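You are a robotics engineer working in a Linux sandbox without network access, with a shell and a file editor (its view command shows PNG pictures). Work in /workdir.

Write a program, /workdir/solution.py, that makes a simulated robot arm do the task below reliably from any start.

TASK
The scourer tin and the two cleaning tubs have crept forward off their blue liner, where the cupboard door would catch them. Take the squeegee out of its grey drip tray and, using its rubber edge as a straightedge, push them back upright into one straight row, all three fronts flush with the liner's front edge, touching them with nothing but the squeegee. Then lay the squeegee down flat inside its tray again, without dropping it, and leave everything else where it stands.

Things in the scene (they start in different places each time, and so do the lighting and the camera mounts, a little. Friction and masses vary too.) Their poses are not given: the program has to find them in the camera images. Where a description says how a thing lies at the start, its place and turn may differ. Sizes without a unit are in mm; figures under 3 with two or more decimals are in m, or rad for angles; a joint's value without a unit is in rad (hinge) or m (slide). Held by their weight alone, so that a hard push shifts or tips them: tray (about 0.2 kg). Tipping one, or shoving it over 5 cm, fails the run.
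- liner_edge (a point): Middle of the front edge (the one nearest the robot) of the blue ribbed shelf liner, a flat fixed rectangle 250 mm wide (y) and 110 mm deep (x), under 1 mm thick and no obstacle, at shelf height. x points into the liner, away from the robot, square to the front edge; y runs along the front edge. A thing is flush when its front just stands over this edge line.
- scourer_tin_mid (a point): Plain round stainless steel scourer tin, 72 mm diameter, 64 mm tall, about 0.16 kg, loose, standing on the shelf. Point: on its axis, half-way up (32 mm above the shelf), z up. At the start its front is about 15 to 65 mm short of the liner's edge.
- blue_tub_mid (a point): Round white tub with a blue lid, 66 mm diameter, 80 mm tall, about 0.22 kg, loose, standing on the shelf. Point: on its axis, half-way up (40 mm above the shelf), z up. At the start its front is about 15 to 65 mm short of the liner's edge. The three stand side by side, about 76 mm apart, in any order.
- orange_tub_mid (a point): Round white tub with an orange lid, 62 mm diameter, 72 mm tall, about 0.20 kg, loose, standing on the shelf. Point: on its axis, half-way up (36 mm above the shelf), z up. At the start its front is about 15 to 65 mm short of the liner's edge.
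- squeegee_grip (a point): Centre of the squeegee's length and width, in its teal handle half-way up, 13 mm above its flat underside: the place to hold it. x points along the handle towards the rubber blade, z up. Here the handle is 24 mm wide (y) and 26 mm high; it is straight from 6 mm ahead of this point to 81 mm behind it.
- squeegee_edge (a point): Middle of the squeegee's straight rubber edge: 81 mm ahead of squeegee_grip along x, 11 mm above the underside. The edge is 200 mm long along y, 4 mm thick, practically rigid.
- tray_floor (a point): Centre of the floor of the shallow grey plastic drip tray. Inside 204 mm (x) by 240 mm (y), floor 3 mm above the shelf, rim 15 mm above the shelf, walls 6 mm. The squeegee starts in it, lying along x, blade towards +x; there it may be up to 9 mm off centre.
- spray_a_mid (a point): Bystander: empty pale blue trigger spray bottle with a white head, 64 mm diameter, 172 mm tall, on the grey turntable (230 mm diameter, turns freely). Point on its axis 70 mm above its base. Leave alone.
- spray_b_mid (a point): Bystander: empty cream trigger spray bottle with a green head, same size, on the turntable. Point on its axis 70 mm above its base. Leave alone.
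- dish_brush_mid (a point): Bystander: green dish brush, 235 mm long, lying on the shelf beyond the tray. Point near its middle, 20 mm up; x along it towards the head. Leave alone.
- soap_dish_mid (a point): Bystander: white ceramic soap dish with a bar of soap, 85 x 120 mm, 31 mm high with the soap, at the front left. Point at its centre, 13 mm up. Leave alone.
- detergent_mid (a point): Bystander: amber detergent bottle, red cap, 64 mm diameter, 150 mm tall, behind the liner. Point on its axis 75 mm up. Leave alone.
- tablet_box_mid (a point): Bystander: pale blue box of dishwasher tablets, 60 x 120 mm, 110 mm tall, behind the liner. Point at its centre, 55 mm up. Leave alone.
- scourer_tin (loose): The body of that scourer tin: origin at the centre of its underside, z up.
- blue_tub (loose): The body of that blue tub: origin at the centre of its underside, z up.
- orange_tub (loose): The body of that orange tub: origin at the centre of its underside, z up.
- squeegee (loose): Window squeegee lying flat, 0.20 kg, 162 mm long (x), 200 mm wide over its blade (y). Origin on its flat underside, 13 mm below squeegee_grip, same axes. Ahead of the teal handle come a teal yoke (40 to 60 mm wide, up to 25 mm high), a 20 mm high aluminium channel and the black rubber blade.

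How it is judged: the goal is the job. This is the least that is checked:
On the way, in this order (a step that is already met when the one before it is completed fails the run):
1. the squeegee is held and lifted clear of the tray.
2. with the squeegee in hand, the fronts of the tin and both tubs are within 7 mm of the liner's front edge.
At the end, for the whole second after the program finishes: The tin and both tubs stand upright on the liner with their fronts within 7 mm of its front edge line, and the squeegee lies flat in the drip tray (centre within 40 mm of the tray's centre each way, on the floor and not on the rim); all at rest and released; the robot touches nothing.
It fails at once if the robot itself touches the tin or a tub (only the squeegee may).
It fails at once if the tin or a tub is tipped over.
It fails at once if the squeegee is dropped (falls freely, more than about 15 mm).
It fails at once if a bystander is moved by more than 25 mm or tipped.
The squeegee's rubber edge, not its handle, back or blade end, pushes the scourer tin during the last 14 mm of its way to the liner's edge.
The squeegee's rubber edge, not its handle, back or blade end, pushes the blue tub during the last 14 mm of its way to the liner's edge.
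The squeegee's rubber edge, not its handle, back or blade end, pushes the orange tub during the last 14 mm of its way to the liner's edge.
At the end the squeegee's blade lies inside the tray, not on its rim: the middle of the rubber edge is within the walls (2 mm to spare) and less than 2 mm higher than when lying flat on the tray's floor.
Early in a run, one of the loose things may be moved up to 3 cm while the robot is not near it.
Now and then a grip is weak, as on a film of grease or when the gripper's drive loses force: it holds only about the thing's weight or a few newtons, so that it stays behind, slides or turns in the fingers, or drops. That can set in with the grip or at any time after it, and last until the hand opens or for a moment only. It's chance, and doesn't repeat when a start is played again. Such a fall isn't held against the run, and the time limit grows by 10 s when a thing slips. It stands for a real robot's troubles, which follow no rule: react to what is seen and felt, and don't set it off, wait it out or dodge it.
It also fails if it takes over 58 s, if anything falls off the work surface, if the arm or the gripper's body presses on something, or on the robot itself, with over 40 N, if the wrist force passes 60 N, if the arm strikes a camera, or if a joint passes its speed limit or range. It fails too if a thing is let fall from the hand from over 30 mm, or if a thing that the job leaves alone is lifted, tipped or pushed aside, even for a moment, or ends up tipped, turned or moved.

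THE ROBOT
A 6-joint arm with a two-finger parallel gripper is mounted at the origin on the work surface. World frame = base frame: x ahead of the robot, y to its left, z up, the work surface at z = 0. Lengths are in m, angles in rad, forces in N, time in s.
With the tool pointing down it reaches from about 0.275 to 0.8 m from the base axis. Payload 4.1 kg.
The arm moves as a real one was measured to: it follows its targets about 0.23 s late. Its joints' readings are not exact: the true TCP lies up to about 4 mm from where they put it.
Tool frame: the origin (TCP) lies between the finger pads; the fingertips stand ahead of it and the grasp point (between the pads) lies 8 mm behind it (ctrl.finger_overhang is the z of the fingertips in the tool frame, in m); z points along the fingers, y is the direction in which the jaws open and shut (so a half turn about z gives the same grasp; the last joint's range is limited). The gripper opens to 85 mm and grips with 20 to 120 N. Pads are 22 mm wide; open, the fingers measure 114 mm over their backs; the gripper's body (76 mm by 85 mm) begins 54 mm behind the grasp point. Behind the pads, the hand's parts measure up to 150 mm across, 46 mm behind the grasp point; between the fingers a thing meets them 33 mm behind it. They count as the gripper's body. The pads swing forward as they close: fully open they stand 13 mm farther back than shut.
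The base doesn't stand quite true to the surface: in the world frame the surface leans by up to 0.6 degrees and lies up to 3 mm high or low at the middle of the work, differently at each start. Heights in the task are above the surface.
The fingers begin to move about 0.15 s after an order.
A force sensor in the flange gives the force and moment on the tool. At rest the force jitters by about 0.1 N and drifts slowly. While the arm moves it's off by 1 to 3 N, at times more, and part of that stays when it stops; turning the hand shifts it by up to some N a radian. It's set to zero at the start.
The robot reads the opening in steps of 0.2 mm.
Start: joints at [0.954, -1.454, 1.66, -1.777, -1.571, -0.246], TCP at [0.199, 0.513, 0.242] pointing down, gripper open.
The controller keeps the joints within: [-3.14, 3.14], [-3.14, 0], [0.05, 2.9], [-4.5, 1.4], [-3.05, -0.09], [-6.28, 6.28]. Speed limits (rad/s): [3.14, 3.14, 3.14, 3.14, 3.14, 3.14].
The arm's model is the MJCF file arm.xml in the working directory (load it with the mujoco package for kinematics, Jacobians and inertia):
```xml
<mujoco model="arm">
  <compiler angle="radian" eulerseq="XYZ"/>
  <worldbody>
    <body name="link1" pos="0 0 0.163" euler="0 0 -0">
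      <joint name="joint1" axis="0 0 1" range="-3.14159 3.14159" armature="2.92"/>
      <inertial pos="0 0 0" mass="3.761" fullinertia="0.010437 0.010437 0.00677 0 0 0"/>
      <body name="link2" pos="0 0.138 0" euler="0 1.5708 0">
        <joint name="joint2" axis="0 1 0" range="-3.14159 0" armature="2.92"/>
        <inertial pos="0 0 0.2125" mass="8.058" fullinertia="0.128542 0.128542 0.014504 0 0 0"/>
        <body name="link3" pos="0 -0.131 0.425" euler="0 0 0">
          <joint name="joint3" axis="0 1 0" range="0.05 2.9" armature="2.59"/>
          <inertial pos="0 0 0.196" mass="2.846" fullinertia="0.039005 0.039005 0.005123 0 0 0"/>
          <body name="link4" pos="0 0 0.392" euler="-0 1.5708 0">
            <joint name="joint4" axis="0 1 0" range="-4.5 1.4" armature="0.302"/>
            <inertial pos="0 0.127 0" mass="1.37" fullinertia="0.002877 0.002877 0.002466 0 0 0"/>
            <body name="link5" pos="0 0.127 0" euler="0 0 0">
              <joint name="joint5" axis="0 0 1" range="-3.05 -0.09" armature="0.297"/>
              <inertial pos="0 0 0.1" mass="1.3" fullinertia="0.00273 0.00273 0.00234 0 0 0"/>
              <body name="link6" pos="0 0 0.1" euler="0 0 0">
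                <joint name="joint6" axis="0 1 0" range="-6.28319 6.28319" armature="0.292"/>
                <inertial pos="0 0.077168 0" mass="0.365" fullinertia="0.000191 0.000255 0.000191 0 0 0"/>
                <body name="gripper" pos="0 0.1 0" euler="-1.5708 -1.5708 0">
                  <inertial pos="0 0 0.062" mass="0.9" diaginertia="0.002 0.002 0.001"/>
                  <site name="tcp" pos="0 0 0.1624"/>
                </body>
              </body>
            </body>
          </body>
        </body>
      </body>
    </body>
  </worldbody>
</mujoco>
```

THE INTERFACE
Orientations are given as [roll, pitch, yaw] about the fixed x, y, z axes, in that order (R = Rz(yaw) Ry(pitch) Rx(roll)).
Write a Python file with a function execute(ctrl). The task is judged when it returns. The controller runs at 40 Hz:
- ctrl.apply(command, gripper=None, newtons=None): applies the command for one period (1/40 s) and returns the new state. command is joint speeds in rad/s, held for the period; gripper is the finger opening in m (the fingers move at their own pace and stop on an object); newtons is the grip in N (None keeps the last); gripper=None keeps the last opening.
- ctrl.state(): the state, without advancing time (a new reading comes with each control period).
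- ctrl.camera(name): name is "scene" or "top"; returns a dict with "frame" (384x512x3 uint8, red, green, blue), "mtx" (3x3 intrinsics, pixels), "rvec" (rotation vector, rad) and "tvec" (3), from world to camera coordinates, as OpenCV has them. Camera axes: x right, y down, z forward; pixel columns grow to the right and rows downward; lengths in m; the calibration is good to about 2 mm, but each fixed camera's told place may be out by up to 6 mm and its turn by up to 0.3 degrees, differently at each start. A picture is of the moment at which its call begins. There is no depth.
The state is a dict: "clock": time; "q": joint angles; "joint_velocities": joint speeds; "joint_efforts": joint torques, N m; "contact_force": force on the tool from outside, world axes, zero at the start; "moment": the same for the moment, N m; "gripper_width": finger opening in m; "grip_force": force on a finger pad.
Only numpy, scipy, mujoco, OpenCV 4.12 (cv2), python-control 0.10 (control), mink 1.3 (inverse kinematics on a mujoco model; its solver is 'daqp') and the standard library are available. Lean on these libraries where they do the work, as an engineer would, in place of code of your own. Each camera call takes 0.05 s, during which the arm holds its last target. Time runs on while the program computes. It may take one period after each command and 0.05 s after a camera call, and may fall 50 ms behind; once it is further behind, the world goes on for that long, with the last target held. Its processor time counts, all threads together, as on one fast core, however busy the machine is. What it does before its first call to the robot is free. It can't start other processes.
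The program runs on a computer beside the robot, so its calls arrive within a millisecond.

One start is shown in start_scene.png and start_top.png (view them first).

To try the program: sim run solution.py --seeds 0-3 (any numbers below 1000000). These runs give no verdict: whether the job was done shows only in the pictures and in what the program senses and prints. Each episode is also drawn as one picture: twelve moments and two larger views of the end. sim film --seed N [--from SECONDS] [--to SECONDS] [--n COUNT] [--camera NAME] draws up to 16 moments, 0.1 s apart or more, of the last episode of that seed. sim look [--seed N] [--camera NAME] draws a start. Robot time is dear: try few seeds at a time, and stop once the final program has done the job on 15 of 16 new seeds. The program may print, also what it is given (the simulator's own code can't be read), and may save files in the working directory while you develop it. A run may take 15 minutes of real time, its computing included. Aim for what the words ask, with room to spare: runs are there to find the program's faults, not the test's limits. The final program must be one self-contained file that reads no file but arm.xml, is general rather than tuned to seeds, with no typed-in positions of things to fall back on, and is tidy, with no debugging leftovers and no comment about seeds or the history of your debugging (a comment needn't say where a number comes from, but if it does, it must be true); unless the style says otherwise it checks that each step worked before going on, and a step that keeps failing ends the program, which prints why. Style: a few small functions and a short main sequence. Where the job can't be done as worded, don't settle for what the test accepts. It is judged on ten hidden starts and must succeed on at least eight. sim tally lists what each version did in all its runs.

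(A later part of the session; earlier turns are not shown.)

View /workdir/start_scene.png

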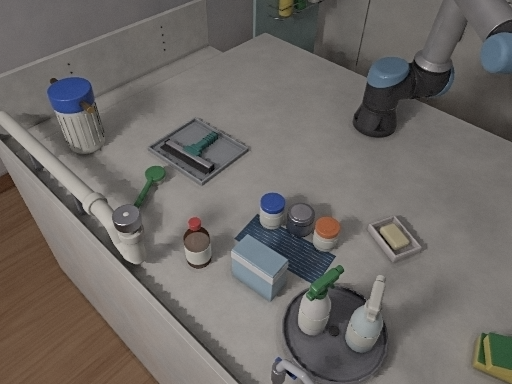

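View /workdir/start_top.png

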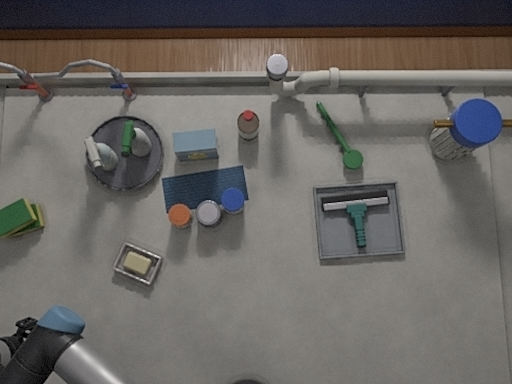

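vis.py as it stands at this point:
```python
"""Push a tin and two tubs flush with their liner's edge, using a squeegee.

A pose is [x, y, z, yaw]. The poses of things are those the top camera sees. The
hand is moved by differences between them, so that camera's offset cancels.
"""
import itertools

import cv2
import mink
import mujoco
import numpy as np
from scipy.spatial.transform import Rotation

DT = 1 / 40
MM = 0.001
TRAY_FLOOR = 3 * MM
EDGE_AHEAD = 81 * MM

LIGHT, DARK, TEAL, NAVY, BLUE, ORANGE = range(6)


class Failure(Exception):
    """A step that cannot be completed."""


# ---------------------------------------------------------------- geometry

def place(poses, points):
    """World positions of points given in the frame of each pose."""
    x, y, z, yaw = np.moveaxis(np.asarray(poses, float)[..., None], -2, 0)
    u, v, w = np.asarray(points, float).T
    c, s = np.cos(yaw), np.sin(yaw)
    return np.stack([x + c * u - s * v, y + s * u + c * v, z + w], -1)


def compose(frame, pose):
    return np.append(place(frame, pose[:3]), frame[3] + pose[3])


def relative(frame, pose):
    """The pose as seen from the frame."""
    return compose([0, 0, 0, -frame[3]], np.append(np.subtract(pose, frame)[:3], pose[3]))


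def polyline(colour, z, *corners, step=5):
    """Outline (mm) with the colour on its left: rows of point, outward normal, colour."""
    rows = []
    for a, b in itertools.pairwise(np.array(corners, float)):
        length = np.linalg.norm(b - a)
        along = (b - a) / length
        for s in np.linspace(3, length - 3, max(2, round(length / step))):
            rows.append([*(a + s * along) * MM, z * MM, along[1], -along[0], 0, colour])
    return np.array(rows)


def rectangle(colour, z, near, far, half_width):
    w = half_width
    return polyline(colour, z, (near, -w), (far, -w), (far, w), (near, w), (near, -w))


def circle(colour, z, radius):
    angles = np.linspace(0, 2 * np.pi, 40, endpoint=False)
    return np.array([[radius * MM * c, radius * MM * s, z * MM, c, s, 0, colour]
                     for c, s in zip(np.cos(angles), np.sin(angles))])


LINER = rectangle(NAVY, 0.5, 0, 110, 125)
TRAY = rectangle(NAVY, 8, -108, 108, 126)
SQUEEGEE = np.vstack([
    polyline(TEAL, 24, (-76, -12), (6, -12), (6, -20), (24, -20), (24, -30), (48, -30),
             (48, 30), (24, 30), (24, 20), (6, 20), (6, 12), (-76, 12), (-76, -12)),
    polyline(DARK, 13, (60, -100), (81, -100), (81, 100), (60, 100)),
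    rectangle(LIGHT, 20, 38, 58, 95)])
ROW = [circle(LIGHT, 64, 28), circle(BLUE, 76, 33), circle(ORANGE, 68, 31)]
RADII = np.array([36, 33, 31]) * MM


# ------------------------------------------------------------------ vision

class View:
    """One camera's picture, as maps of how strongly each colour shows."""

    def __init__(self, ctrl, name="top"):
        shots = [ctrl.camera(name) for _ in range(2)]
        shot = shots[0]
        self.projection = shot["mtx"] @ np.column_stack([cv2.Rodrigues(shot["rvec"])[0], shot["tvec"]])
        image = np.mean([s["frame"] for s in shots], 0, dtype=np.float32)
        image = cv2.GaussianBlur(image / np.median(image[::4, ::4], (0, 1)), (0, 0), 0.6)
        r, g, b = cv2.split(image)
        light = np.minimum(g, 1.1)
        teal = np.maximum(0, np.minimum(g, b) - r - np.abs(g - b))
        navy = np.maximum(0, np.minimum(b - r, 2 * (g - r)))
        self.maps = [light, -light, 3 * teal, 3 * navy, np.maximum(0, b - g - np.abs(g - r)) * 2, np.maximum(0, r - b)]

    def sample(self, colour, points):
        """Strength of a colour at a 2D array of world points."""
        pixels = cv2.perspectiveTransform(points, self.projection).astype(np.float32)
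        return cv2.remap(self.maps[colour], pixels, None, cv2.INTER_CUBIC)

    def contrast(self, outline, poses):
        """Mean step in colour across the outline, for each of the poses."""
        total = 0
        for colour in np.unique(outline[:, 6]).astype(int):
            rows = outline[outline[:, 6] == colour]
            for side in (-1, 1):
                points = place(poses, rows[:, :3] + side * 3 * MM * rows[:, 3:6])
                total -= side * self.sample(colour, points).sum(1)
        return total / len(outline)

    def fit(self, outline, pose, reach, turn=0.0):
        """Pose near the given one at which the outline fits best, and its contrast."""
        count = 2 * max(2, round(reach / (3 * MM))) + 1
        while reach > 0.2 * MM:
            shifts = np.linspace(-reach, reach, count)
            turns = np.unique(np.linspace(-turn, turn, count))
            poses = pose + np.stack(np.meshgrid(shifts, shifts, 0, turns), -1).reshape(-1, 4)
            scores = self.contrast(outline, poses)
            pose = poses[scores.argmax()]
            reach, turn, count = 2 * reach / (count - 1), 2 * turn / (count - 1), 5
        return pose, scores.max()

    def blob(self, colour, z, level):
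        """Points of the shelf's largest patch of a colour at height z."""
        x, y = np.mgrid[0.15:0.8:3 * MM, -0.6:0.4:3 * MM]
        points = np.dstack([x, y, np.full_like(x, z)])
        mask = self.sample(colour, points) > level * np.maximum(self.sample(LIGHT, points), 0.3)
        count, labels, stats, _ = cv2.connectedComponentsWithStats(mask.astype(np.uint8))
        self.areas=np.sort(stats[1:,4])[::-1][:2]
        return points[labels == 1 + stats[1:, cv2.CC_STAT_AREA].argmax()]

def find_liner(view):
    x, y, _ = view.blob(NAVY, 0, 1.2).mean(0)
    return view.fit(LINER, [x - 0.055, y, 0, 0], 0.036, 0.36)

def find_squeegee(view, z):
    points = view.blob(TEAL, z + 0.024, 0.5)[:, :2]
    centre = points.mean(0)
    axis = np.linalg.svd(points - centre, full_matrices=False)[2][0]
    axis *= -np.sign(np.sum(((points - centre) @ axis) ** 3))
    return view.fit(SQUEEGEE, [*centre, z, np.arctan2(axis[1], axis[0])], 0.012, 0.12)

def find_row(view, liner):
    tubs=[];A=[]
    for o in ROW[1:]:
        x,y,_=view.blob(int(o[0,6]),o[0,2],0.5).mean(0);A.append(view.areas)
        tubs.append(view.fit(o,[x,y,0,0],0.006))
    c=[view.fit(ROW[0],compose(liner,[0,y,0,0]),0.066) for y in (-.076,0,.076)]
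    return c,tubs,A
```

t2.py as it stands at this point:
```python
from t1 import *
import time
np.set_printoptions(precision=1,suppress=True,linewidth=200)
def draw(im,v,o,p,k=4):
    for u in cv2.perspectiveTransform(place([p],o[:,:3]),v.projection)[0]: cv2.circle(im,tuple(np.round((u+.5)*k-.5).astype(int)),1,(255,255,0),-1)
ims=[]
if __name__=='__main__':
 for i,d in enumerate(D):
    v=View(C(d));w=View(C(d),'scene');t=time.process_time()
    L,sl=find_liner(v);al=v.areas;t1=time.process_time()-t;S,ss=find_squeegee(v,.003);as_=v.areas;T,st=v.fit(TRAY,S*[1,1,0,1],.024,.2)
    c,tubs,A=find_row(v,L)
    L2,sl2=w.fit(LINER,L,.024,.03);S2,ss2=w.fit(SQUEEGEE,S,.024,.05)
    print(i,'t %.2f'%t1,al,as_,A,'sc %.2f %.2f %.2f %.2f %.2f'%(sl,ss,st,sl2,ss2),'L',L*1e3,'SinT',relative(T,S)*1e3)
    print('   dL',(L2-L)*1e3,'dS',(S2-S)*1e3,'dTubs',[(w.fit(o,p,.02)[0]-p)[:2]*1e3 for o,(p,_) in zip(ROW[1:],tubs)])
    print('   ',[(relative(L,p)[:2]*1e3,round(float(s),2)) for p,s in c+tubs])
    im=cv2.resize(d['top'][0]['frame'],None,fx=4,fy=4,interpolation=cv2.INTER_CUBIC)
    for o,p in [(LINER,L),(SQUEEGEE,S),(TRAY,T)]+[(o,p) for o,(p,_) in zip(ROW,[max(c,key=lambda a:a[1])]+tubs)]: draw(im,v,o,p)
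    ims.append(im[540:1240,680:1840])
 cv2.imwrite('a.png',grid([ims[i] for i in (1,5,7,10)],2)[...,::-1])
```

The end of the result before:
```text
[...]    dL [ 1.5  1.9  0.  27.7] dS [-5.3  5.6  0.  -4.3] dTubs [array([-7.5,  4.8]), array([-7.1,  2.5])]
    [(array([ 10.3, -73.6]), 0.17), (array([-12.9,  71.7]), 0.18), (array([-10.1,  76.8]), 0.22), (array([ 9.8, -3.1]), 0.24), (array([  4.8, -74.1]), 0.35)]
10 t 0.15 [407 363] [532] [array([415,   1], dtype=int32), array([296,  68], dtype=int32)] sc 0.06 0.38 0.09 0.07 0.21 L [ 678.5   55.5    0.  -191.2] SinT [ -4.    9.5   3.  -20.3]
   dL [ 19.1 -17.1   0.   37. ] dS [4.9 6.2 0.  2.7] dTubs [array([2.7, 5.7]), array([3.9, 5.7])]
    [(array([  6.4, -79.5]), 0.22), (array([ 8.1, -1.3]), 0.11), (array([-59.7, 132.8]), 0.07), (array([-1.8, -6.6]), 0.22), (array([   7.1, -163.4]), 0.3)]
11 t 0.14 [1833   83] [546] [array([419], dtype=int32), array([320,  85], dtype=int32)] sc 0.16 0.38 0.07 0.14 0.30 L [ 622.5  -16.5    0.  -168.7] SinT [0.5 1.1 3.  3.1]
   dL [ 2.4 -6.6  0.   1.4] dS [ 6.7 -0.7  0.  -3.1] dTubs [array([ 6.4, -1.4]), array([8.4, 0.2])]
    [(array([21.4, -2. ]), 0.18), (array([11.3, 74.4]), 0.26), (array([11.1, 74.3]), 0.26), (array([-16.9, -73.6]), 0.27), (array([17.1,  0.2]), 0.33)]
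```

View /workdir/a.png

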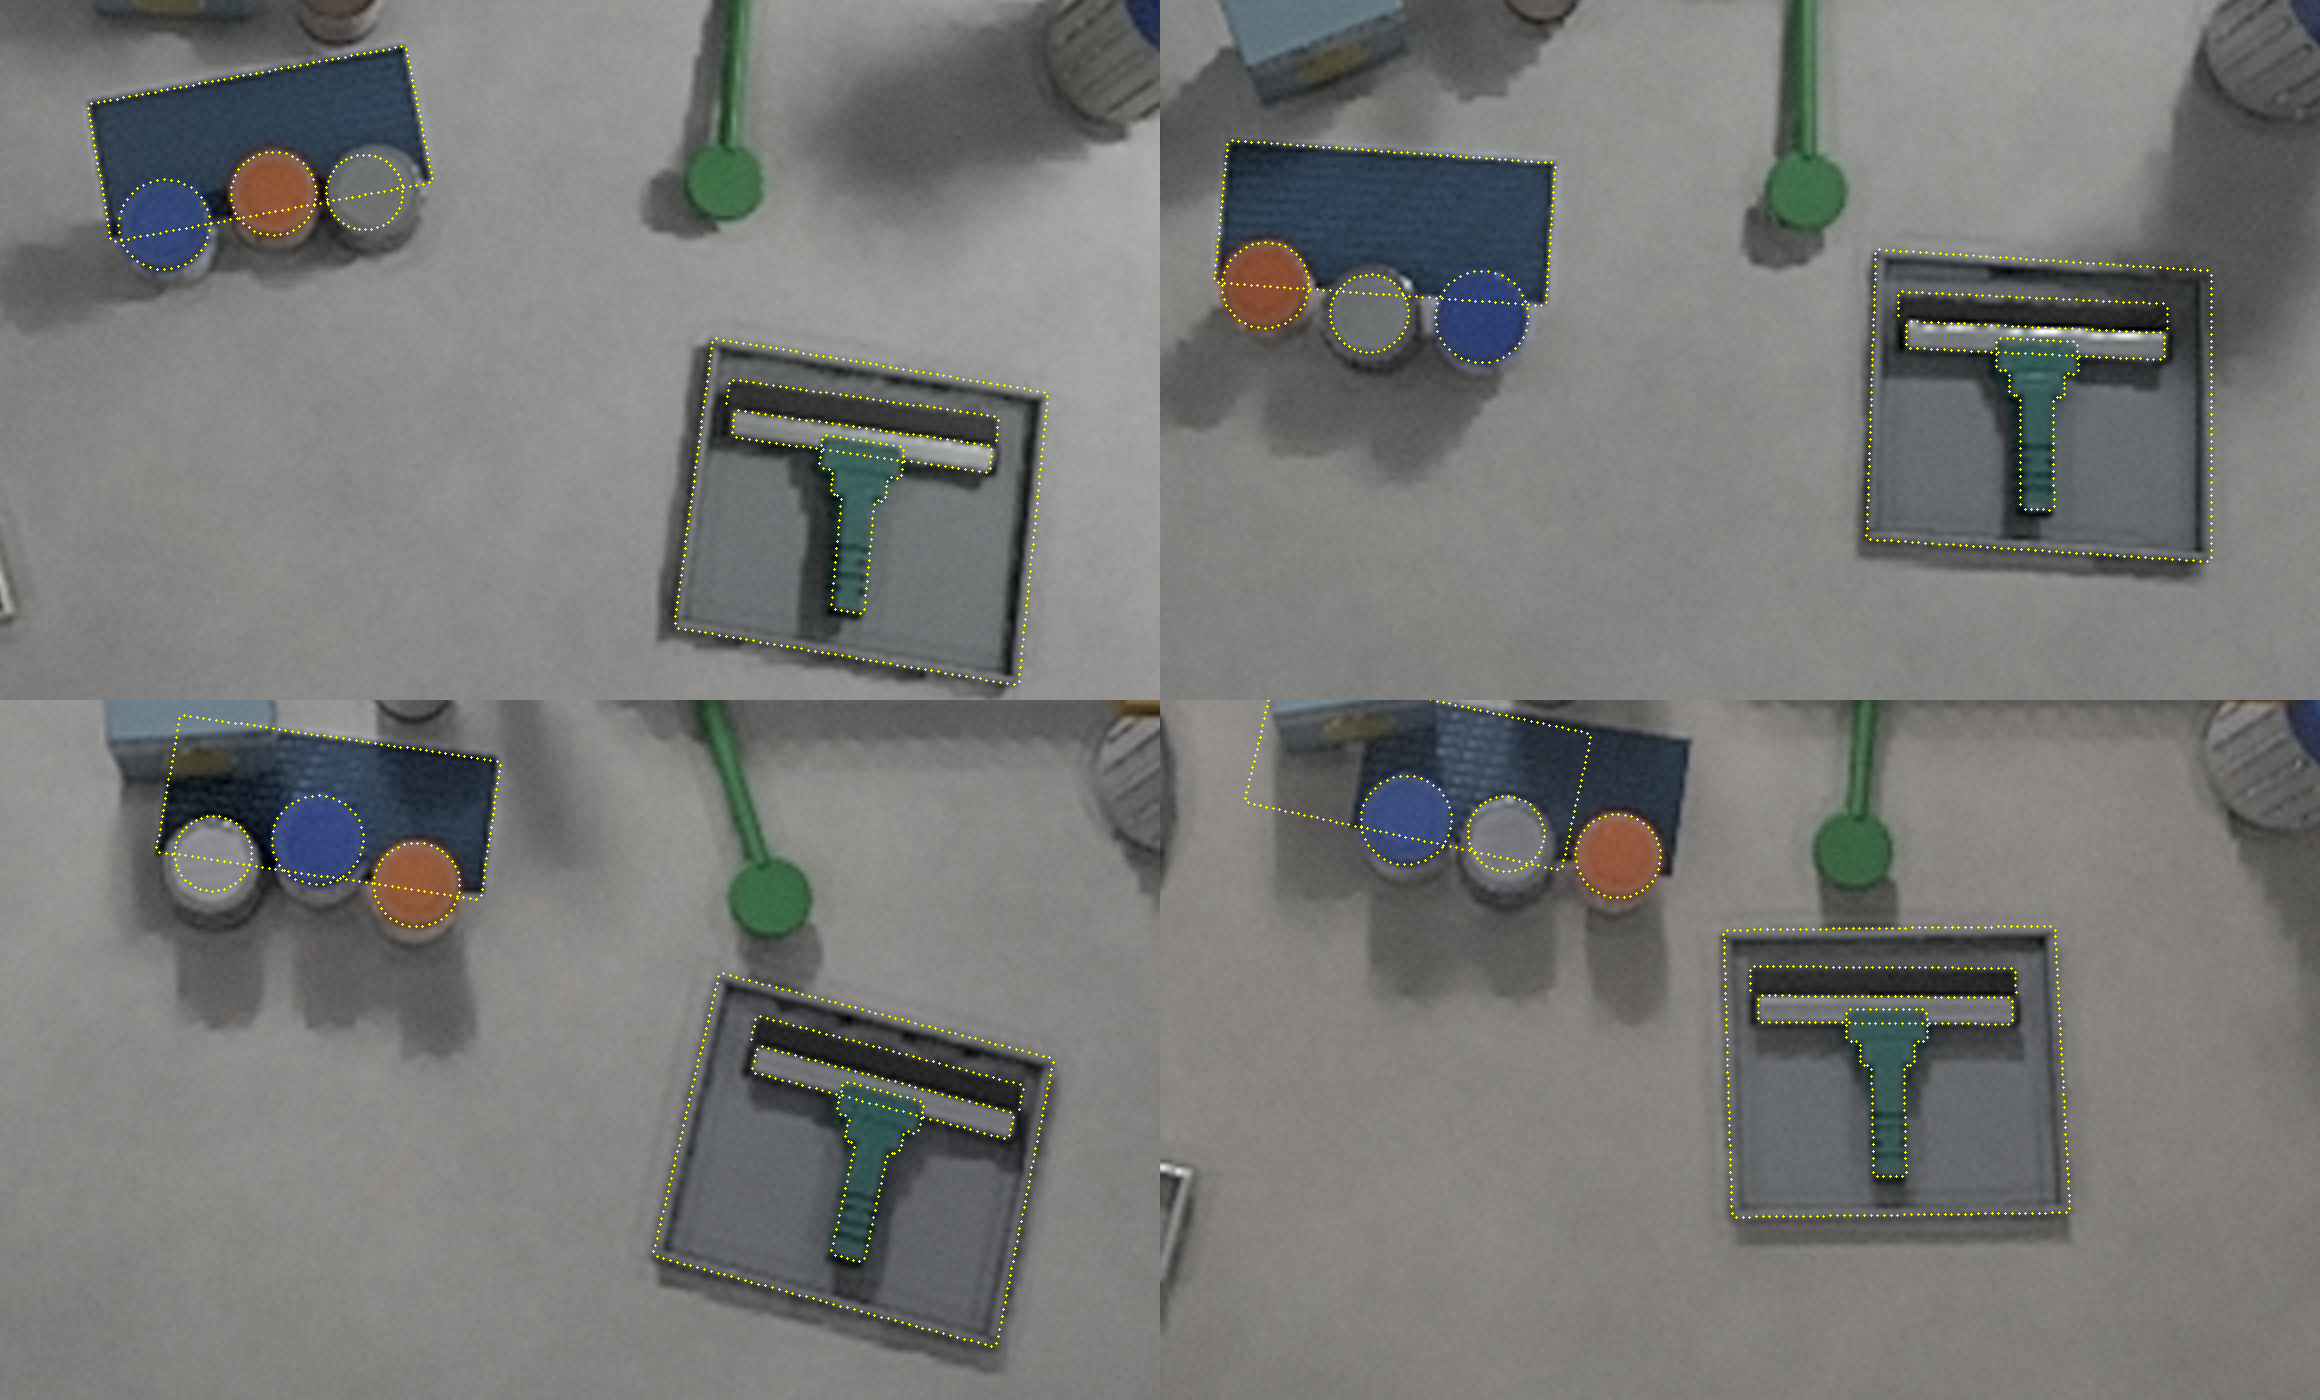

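```bash
cd /workdir; python - <<'E'
s=open('vis.py').read()
s=s[:s.index("\n    def blob")]
s=s.replace("light = np.minimum(g, 1.1)","light = np.minimum(np.minimum(r, g), np.minimum(b, 1.1))")
s=s.replace("LINER = rectangle(NAVY, 0.5, 0, 110, 125)","""LINER = np.vstack([polyline(colour, 0.5, (0, -110), (0, -125), (110, -125), (110, 125), (0, 125), (0, 110))
                   for colour in (DARK, NAVY)])""")
s=s.replace("ROW = [circle(LIGHT, 64, 28), circle(BLUE, 76, 33), circle(ORANGE, 68, 31)]","""TIN = np.vstack([circle(LIGHT, 64, 28), circle(LIGHT, 61, 35)[12:29]])
LIDS = {BLUE: circle(BLUE, 75, 33), ORANGE: circle(ORANGE, 67, 31)}""").replace("np.linspace(0, 2 * np.pi, 40","np.linspace(-np.pi, np.pi, 40")
s+='''
    def patch(self, colour, z):
        """The x, y points of the largest patch of a colour on the shelf, at height z."""
        x, y = np.mgrid[0.15:0.75:3 * MM, -0.6:0.35:3 * MM]
        strength = self.sample(colour, np.dstack([x, y, np.full_like(x, z)]))
        mask = strength > max(0.15, 0.55 * strength.max())
        count, labels, stats, _ = cv2.connectedComponentsWithStats(mask.astype(np.uint8))
        if count < 2:
            raise Failure("a thing is not in sight")
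        chosen = labels == 1 + stats[1:, cv2.CC_STAT_AREA].argmax()
        return np.column_stack([x[chosen], y[chosen]])


def find_tubs(view):
    return np.array([view.fit(lid, [*view.patch(colour, lid[0, 2]).mean(0), 0, 0], 6 * MM)[0]
                     for colour, lid in LIDS.items()])

def find_liner(view):
    pose,_=view.fit(LINER[::5], find_tubs(view).mean(0), 0.06, 0.36)
    return view.fit(LINER, pose, 0.006, 0.04)

def find_squeegee(view, z):
    points = view.patch(TEAL, z + 0.024)
    centre = points.mean(0)
    axis = np.linalg.svd(points - centre, full_matrices=False)[2][0]
    axis *= -np.sign(np.sum(((points - centre) @ axis) ** 3))
    return view.fit(SQUEEGEE, [*centre, z, np.arctan2(axis[1], axis[0])], 0.012, 0.12)

def find_row(view, liner):
    tubs = [relative(liner, tub) for tub in find_tubs(view)]
    slot = max((-0.076, 0, 0.076), key=lambda y: min(abs(y - tub[1]) for tub in tubs))
    return view.fit(TIN, compose(liner, [0, slot, 0, 0]), 0.06)
'''
open('vis.py','w').write(s)
E
cat > t3.py <<'E'
from t2 import *
for i,d in enumerate(D):
    v=View(C(d));w=View(C(d),'scene');t=time.process_time()
    L,sl=find_liner(v);t1=time.process_time()-t;S,ss=find_squeegee(v,.003);T,st=v.fit(TRAY,S*[1,1,0,1],.024,.2)
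    tubs=find_tubs(v);tin,s=find_row(v,L)
    dt=np.array([(w.fit(o,p,.02)[0]-p) for o,p in zip(LIDS.values(),tubs)])
    L2,sl2=w.fit(LINER,L+dt.mean(0),.006,.03);S2,ss2=w.fit(SQUEEGEE,S,.024,.05)
    print(i,'t %.2f'%t1,'sc %.2f %.2f %.2f %.2f %.2f'%(sl,ss,st,s,ss2),'L',L*1e3,'row',np.array([relative(L,p)[:2] for p in [tin,*tubs]]).ravel()*1e3)
    print('   dL',(L2-L)*1e3,'dS',(S2-S)*1e3,'dTubs',dt[:,:2].ravel()*1e3,'dark/navy',(v.fit(LINER[LINER[:,6]==DARK],L,.006,.03)[0]-L)*1e3,(v.fit(LINER[LINER[:,6]==NAVY],L,.006,.03)[0]-L)*1e3)
    im=cv2.resize(d['top'][0]['frame'],None,fx=4,fy=4,interpolation=cv2.INTER_CUBIC)
    for o,p in [(LINER,L),(TIN,tin),*zip(LIDS.values(),tubs)]: draw(im,v,o,p)
    x,y=(cv2.perspectiveTransform(place([L],[[.03,0,0]]),v.projection)[0,0]*4).astype(int)
    ims.append(im[y-150:y+150,x-220:x+220])
cv2.imwrite('a.png',grid(ims,4)[...,::-1])
E
python t3.py
```

View /workdir/a.png

```text
Traceback (most recent call last):
  File "/workdir/t3.py", line 4, in <module>
    L,sl=find_liner(v);t1=time.process_time()-t;S,ss=find_squeegee(v,.003);T,st=v.fit(TRAY,S*[1,1,0,1],.024,.2)
         ~~~~~~~~~~^^^
  File "/workdir/vis.py", line 141, in find_liner
    pose,_=view.fit(LINER[::5], find_tubs(view).mean(0), 0.06, 0.36)
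           ~~~~~~~~^^^^^^^^^^^^^^^^^^^^^^^^^^^^^^^^^^^^^^^^^^^^^^^^^
  File "/workdir/vis.py", line 119, in fit
    scores = self.contrast(outline, poses)
  File "/workdir/vis.py", line 109, in contrast
    total -= side * self.sample(colour, points).sum(1)
                    ~~~~~~~~~~~^^^^^^^^^^^^^^^^
  File "/workdir/vis.py", line 100, in sample
    return cv2.remap(self.maps[colour], pixels, None, cv2.INTER_CUBIC)
           ~~~~~~~~~^^^^^^^^^^^^^^^^^^^^^^^^^^^^^^^^^^^^^^^^^^^^^^^^^^
cv2.error: OpenCV(4.12.0) /io/opencv/modules/imgproc/src/imgwarp.cpp:1713: error: (-215:Assertion failed) dst.cols < SHRT_MAX && dst.rows < SHRT_MAX && src.cols < SHRT_MAX && src.rows < SHRT_MAX in function 'remap'
```

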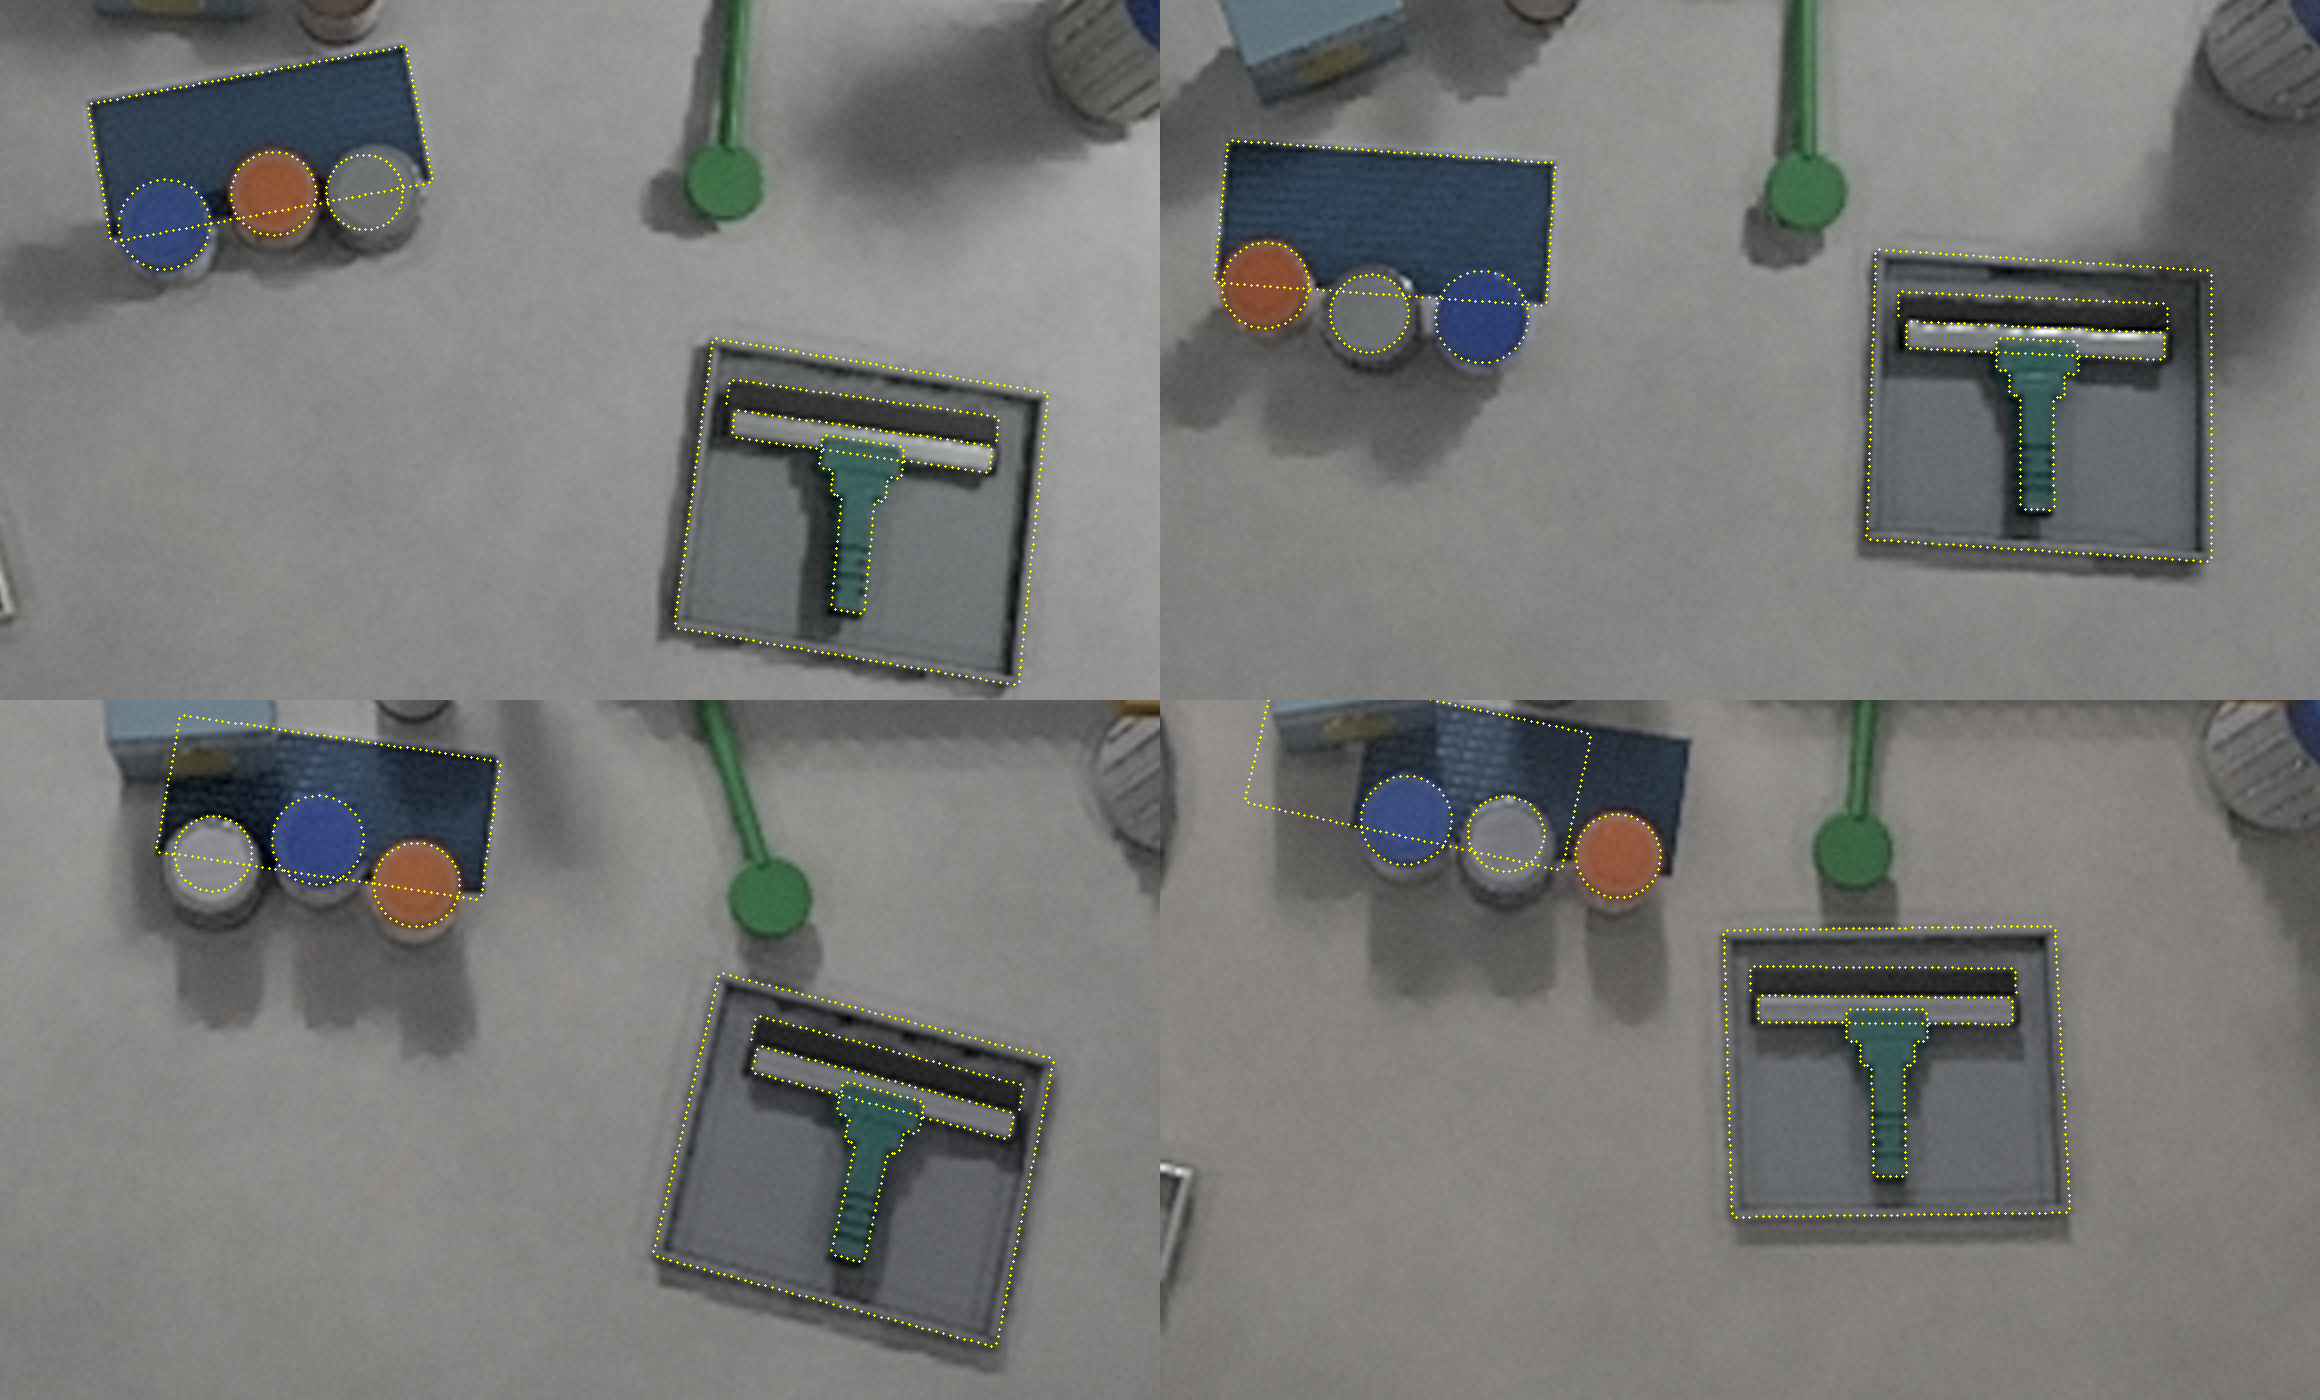

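```bash
cd /workdir; python - <<'E'
s=open('vis.py').read()
a=s.index("        count = 2 * max");b=s.index("        return pose, scores.max()")
s=s[:a]+'''        for step in 3 * MM / 2.0 ** np.arange(5):
            shifts = np.arange(-reach, reach + step / 2, step)
            turns = np.arange(-turn, turn + 5 * step, 10 * step)
            poses = pose + np.stack(np.meshgrid(shifts, shifts, 0, turns), -1).reshape(-1, 4)
            scores = self.contrast(outline, poses)
            pose, reach, turn = poses[scores.argmax()], step, min(turn, 10 * step)
'''+s[b:]
open('vis.py','w').write(s)
E
python t3.py
```

View /workdir/a.png

```text
Traceback (most recent call last):
  File "/workdir/t3.py", line 4, in <module>
    L,sl=find_liner(v);t1=time.process_time()-t;S,ss=find_squeegee(v,.003);T,st=v.fit(TRAY,S*[1,1,0,1],.024,.2)
         ~~~~~~~~~~^^^
  File "/workdir/vis.py", line 139, in find_liner
    pose,_=view.fit(LINER[::5], find_tubs(view).mean(0), 0.06, 0.36)
           ~~~~~~~~^^^^^^^^^^^^^^^^^^^^^^^^^^^^^^^^^^^^^^^^^^^^^^^^^
  File "/workdir/vis.py", line 118, in fit
    scores = self.contrast(outline, poses)
  File "/workdir/vis.py", line 109, in contrast
    total -= side * self.sample(colour, points).sum(1)
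                    ~~~~~~~~~~~^^^^^^^^^^^^^^^^
  File "/workdir/vis.py", line 100, in sample
    return cv2.remap(self.maps[colour], pixels, None, cv2.INTER_CUBIC)
           ~~~~~~~~~^^^^^^^^^^^^^^^^^^^^^^^^^^^^^^^^^^^^^^^^^^^^^^^^^^
cv2.error: OpenCV(4.12.0) /io/opencv/modules/imgproc/src/imgwarp.cpp:1713: error: (-215:Assertion failed) dst.cols < SHRT_MAX && dst.rows < SHRT_MAX && src.cols < SHRT_MAX && src.rows < SHRT_MAX in function 'remap'
```

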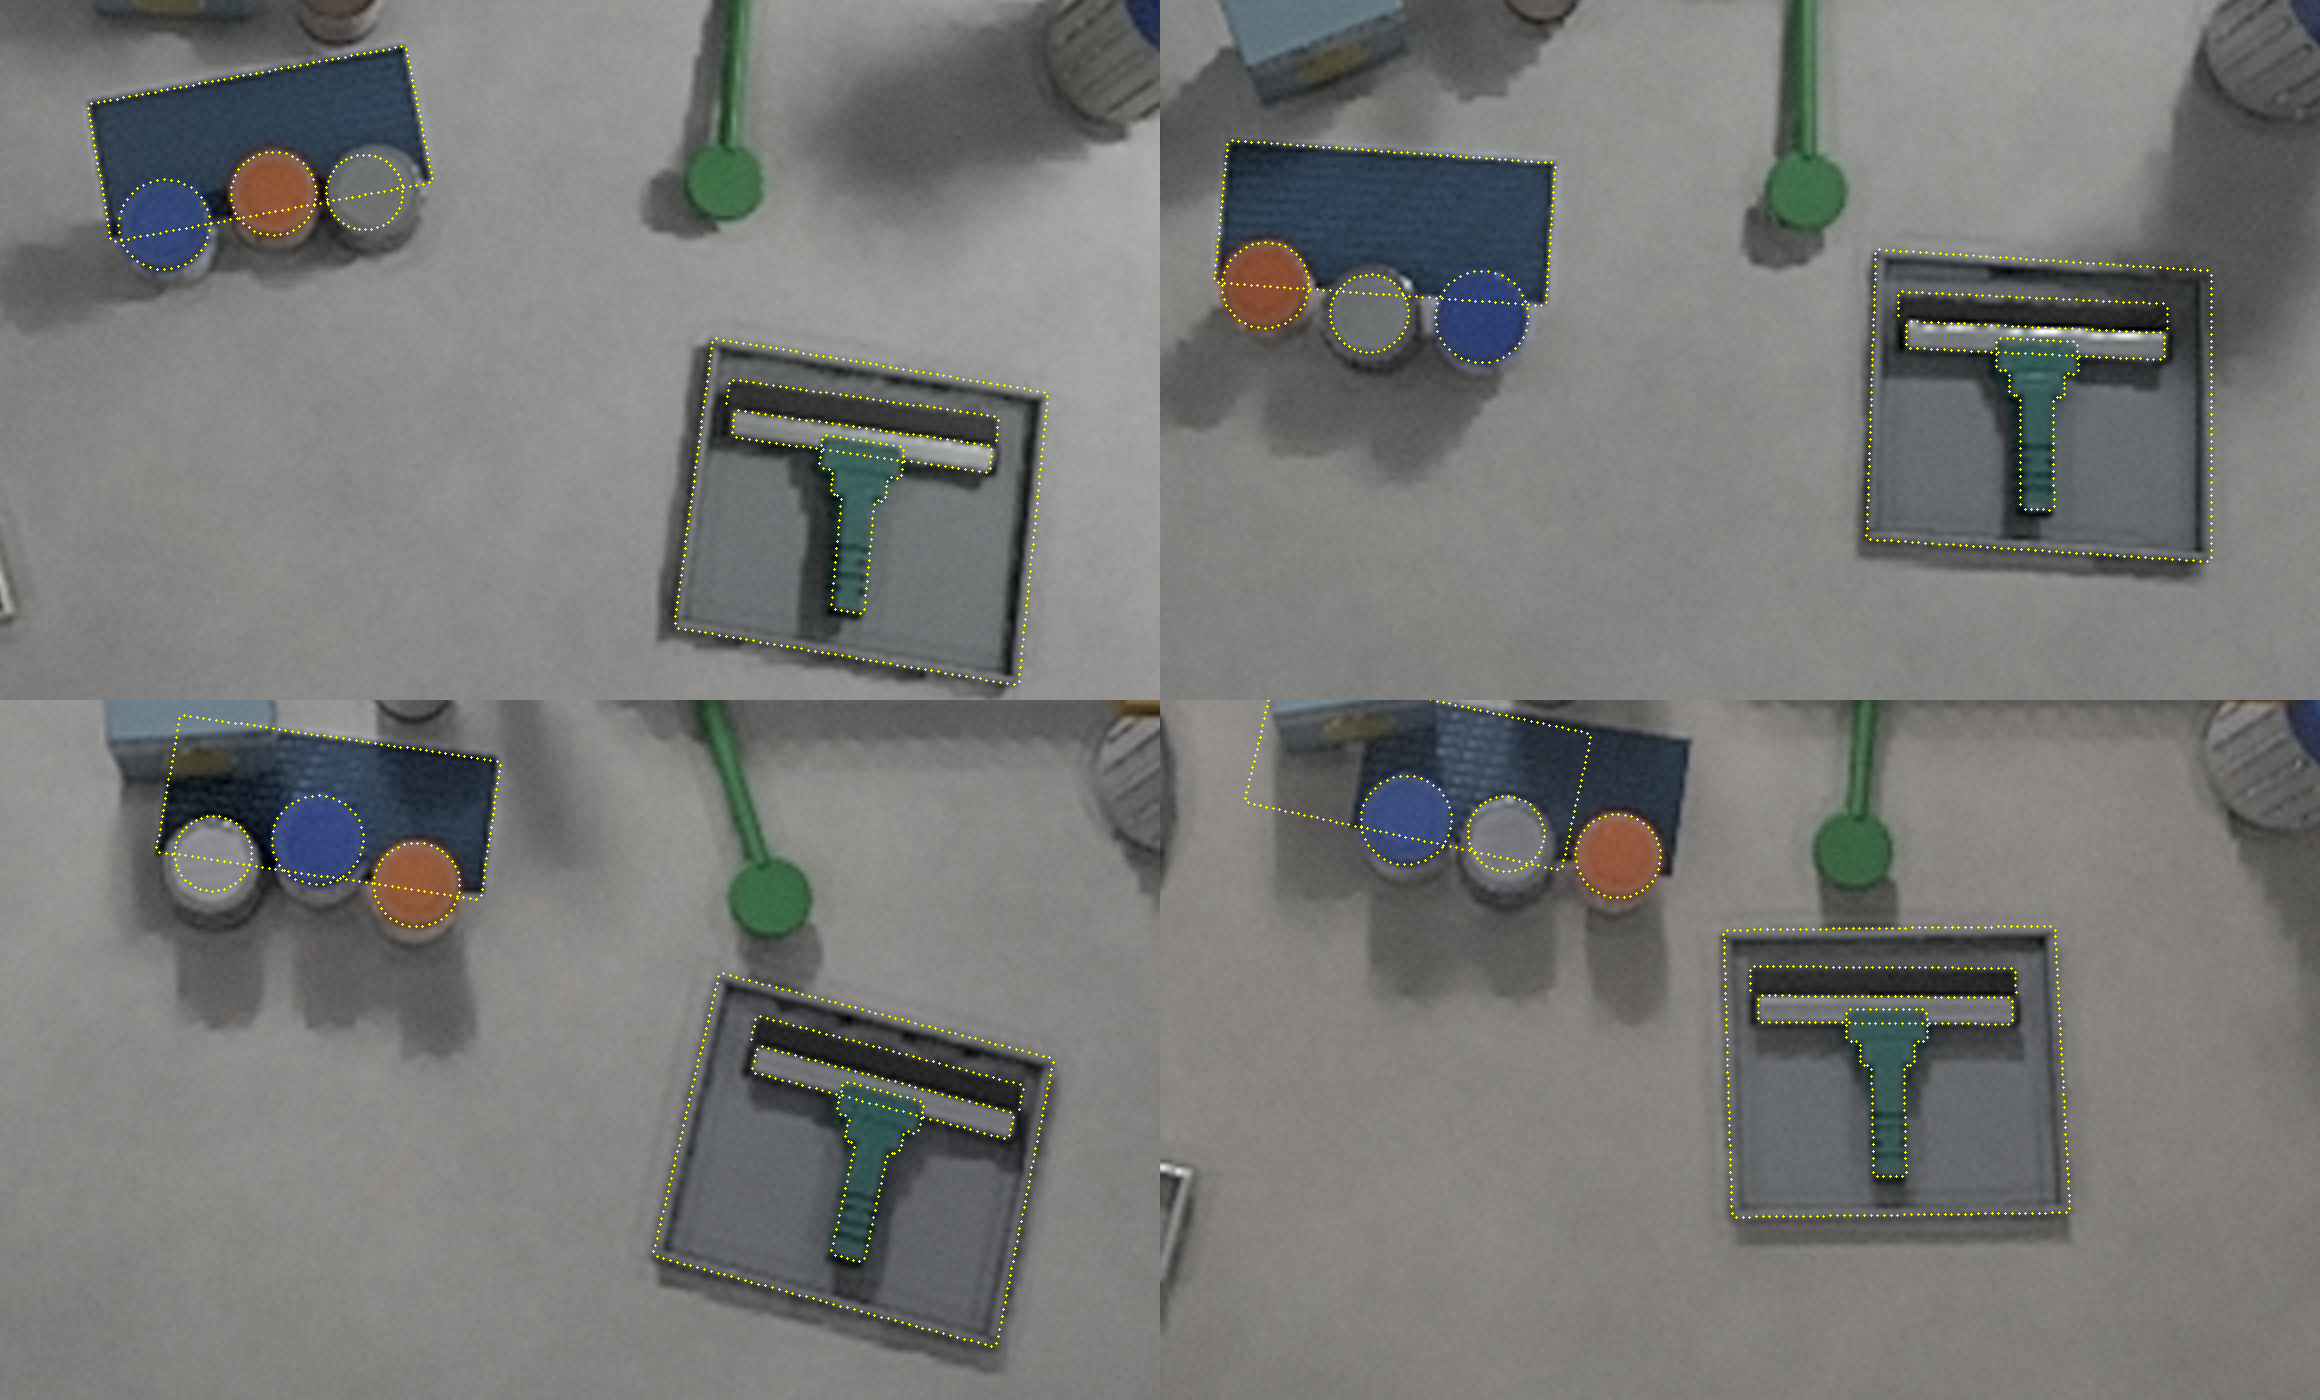

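```bash
cd /workdir; sed -i 's|for step in 3 \* MM /|for step in 4 * MM /|' vis.py; rm a.png; python t3.py
```

View /workdir/a.png

```text
0 t 0.09 sc 0.41 0.41 0.09 0.28 0.23 L [ 596.4   19.7    0.  -180. ] row [ -0.8   1.9  10.6 -74.6   8.1  72.4]
   dL [-15.   -5.    0.    7.5] dS [-11.3  -2.8   0.    5. ] dTubs [-14.8  -4.3 -13.8  -4.3] dark/navy [ 0.  -0.3  0.   0. ] [-1.2  2.5  0.  -5. ]
1 t 0.07 sc 0.42 0.37 0.06 0.19 0.26 L [644.6  49.9   0.  160. ] row [-10.6 -77.6 -11.2  77.2  -0.8  -4.4]
   dL [ 9.5 -6.7  0.  -5. ] dS [13.8 -3.5  0.  -2.5] dTubs [ 8.  -7.2 10.  -6.2] dark/navy [0. 0. 0. 0.] [-0.8 -1.3  0.   5. ]
2 t 0.07 sc 0.29 0.31 0.05 0.26 0.24 L [ 658.2   30.3    0.  -122.5] row [-10.4   2.5  -4.8  79.    0.8 -75. ]
   dL [ -4.    8.1   0.  -30. ] dS [-0.2 16.2  0.   5. ] dTubs [-5.7  6.8 -5.7  9. ] dark/navy [  1.    0.5   0.  -10. ] [-3.  -1.8  0.  20. ]
3 t 0.06 sc 0.39 0.33 0.09 0.24 0.22 L [606.4  45.3   0.   32.5] row [ -7.7  77.8   6.1  -1.5 -23.1 -76.5]
   dL [2.4 6.  0.  2.5] dS [ 6.5 10.2  0.   0. ] dTubs [2.2 4.  6.  8. ] dark/navy [ 0.   0.3  0.  -2.5] [0. 0. 0. 5.]
4 t 0.06 sc 0.34 0.33 0.08 0.32 0.16 L [ 609.3   64.7    0.  -150. ] row [  2.4 -75.1  -7.8  79.5  14.2   1.4]
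   dL [ 0.5 -1.6  0.  12.5] dS [ 1.2 -5.5  0.  -2.5] dTubs [2.8 1.8 0.7 0.5] dark/navy [ 0.2  0.3  0.  -2.5] [-4.  -2.3  0.   0. ]
5 t 0.06 sc 0.43 0.40 0.07 0.22 0.27 L [573.4  74.8   0.  -85. ] row [-22.2   1.6 -22.7 -79.1  -8.9  78.4]
   dL [ 1.2 -3.8  0.  12.5] dS [ 8.5 -3.5  0.   7.5] dTubs [ 1.2 -4.2 -0.2 -3.8] dark/navy [0. 0. 0. 0.] [-0.5 -0.3  0.   5. ]
6 t 0.06 sc 0.29 0.29 0.04 0.23 0.22 L [621.1 -33.1   0.  -42.5] row [  7.7   6.3 -24.7  80.5  18.5 -75.8]
   dL [4.8 0.9 0.  5. ] dS [6.5 2.3 0.  2.5] dTubs [6.5 3.2 6.  3. ] dark/navy [0.  0.3 0.  0. ] [-0.2 -1.   0.   2.5]
7 t 0.08 sc 0.27 0.36 0.07 0.34 0.20 L [670.9  24.4   0.  -95. ] row [-14.8  76.1   9.3  -0.7 -13.6 -75.1]
   dL [ -5.4   2.9   0.  -15. ] dS [-3.5  7.   0.  -0. ] dTubs [-7.5  0.3 -5.2  3. ] dark/navy [-0.5 -0.3  0.   5. ] [  2.   1.   0. -45.]
8 t 0.06 sc 0.39 0.39 0.06 0.26 0.21 L [615.5  84.6   0.  107.5] row [-18.9  -0.2 -17.1  75.3  13.8 -77.5]
   dL [  4.7   2.6   0.  -17.5] dS [ 5.7  2.2  0.  -0. ] dTubs [5.2 1.5 5.2 3.8] dark/navy [0. 0. 0. 0.] [ 0.  -0.5  0.  -7.5]
9 t 0.07 sc 0.35 0.40 0.09 0.21 0.27 L [595.   32.2   0.   12.5] row [-13.8  74.2   7.   -5.3   1.5 -75.8]
   dL [-7.4  3.9  0.   7.5] dS [-5.3  6.2  0.  -5. ] dTubs [-9.8  4.2 -8.5  2. ] dark/navy [0. 0. 0. 0.] [-3.  -2.3  0.   0. ]
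10 t 0.07 sc 0.25 0.37 0.09 0.25 0.21 L [ 666.6  -28.4    0.  -122.5] row [ -5.    3.4  -0.4  78.7  -2.6 -79. ]
   dL [-11.   5.   0.  35.] dS [5.  6.5 0.  5. ] dTubs [1.8 4.5 3.2 5. ] dark/navy [ 0.2  0.5  0.  -2.5] [-4.  -6.2  0.  37.5]
11 t 0.07 sc 0.37 0.38 0.07 0.24 0.29 L [ 622.9  -16.6    0.  -170. ] row [  5.6  79.  -16.9 -73.8  16.8   0.2]
   dL [ 7.  -1.9  0.   2.5] dS [ 6.8 -0.8  0.  -2.5] dTubs [ 5.2 -1.8  7.2  0. ] dark/navy [ 0.2 -0.3  0.   2.5] [0.  0.5 0.  0. ]
```

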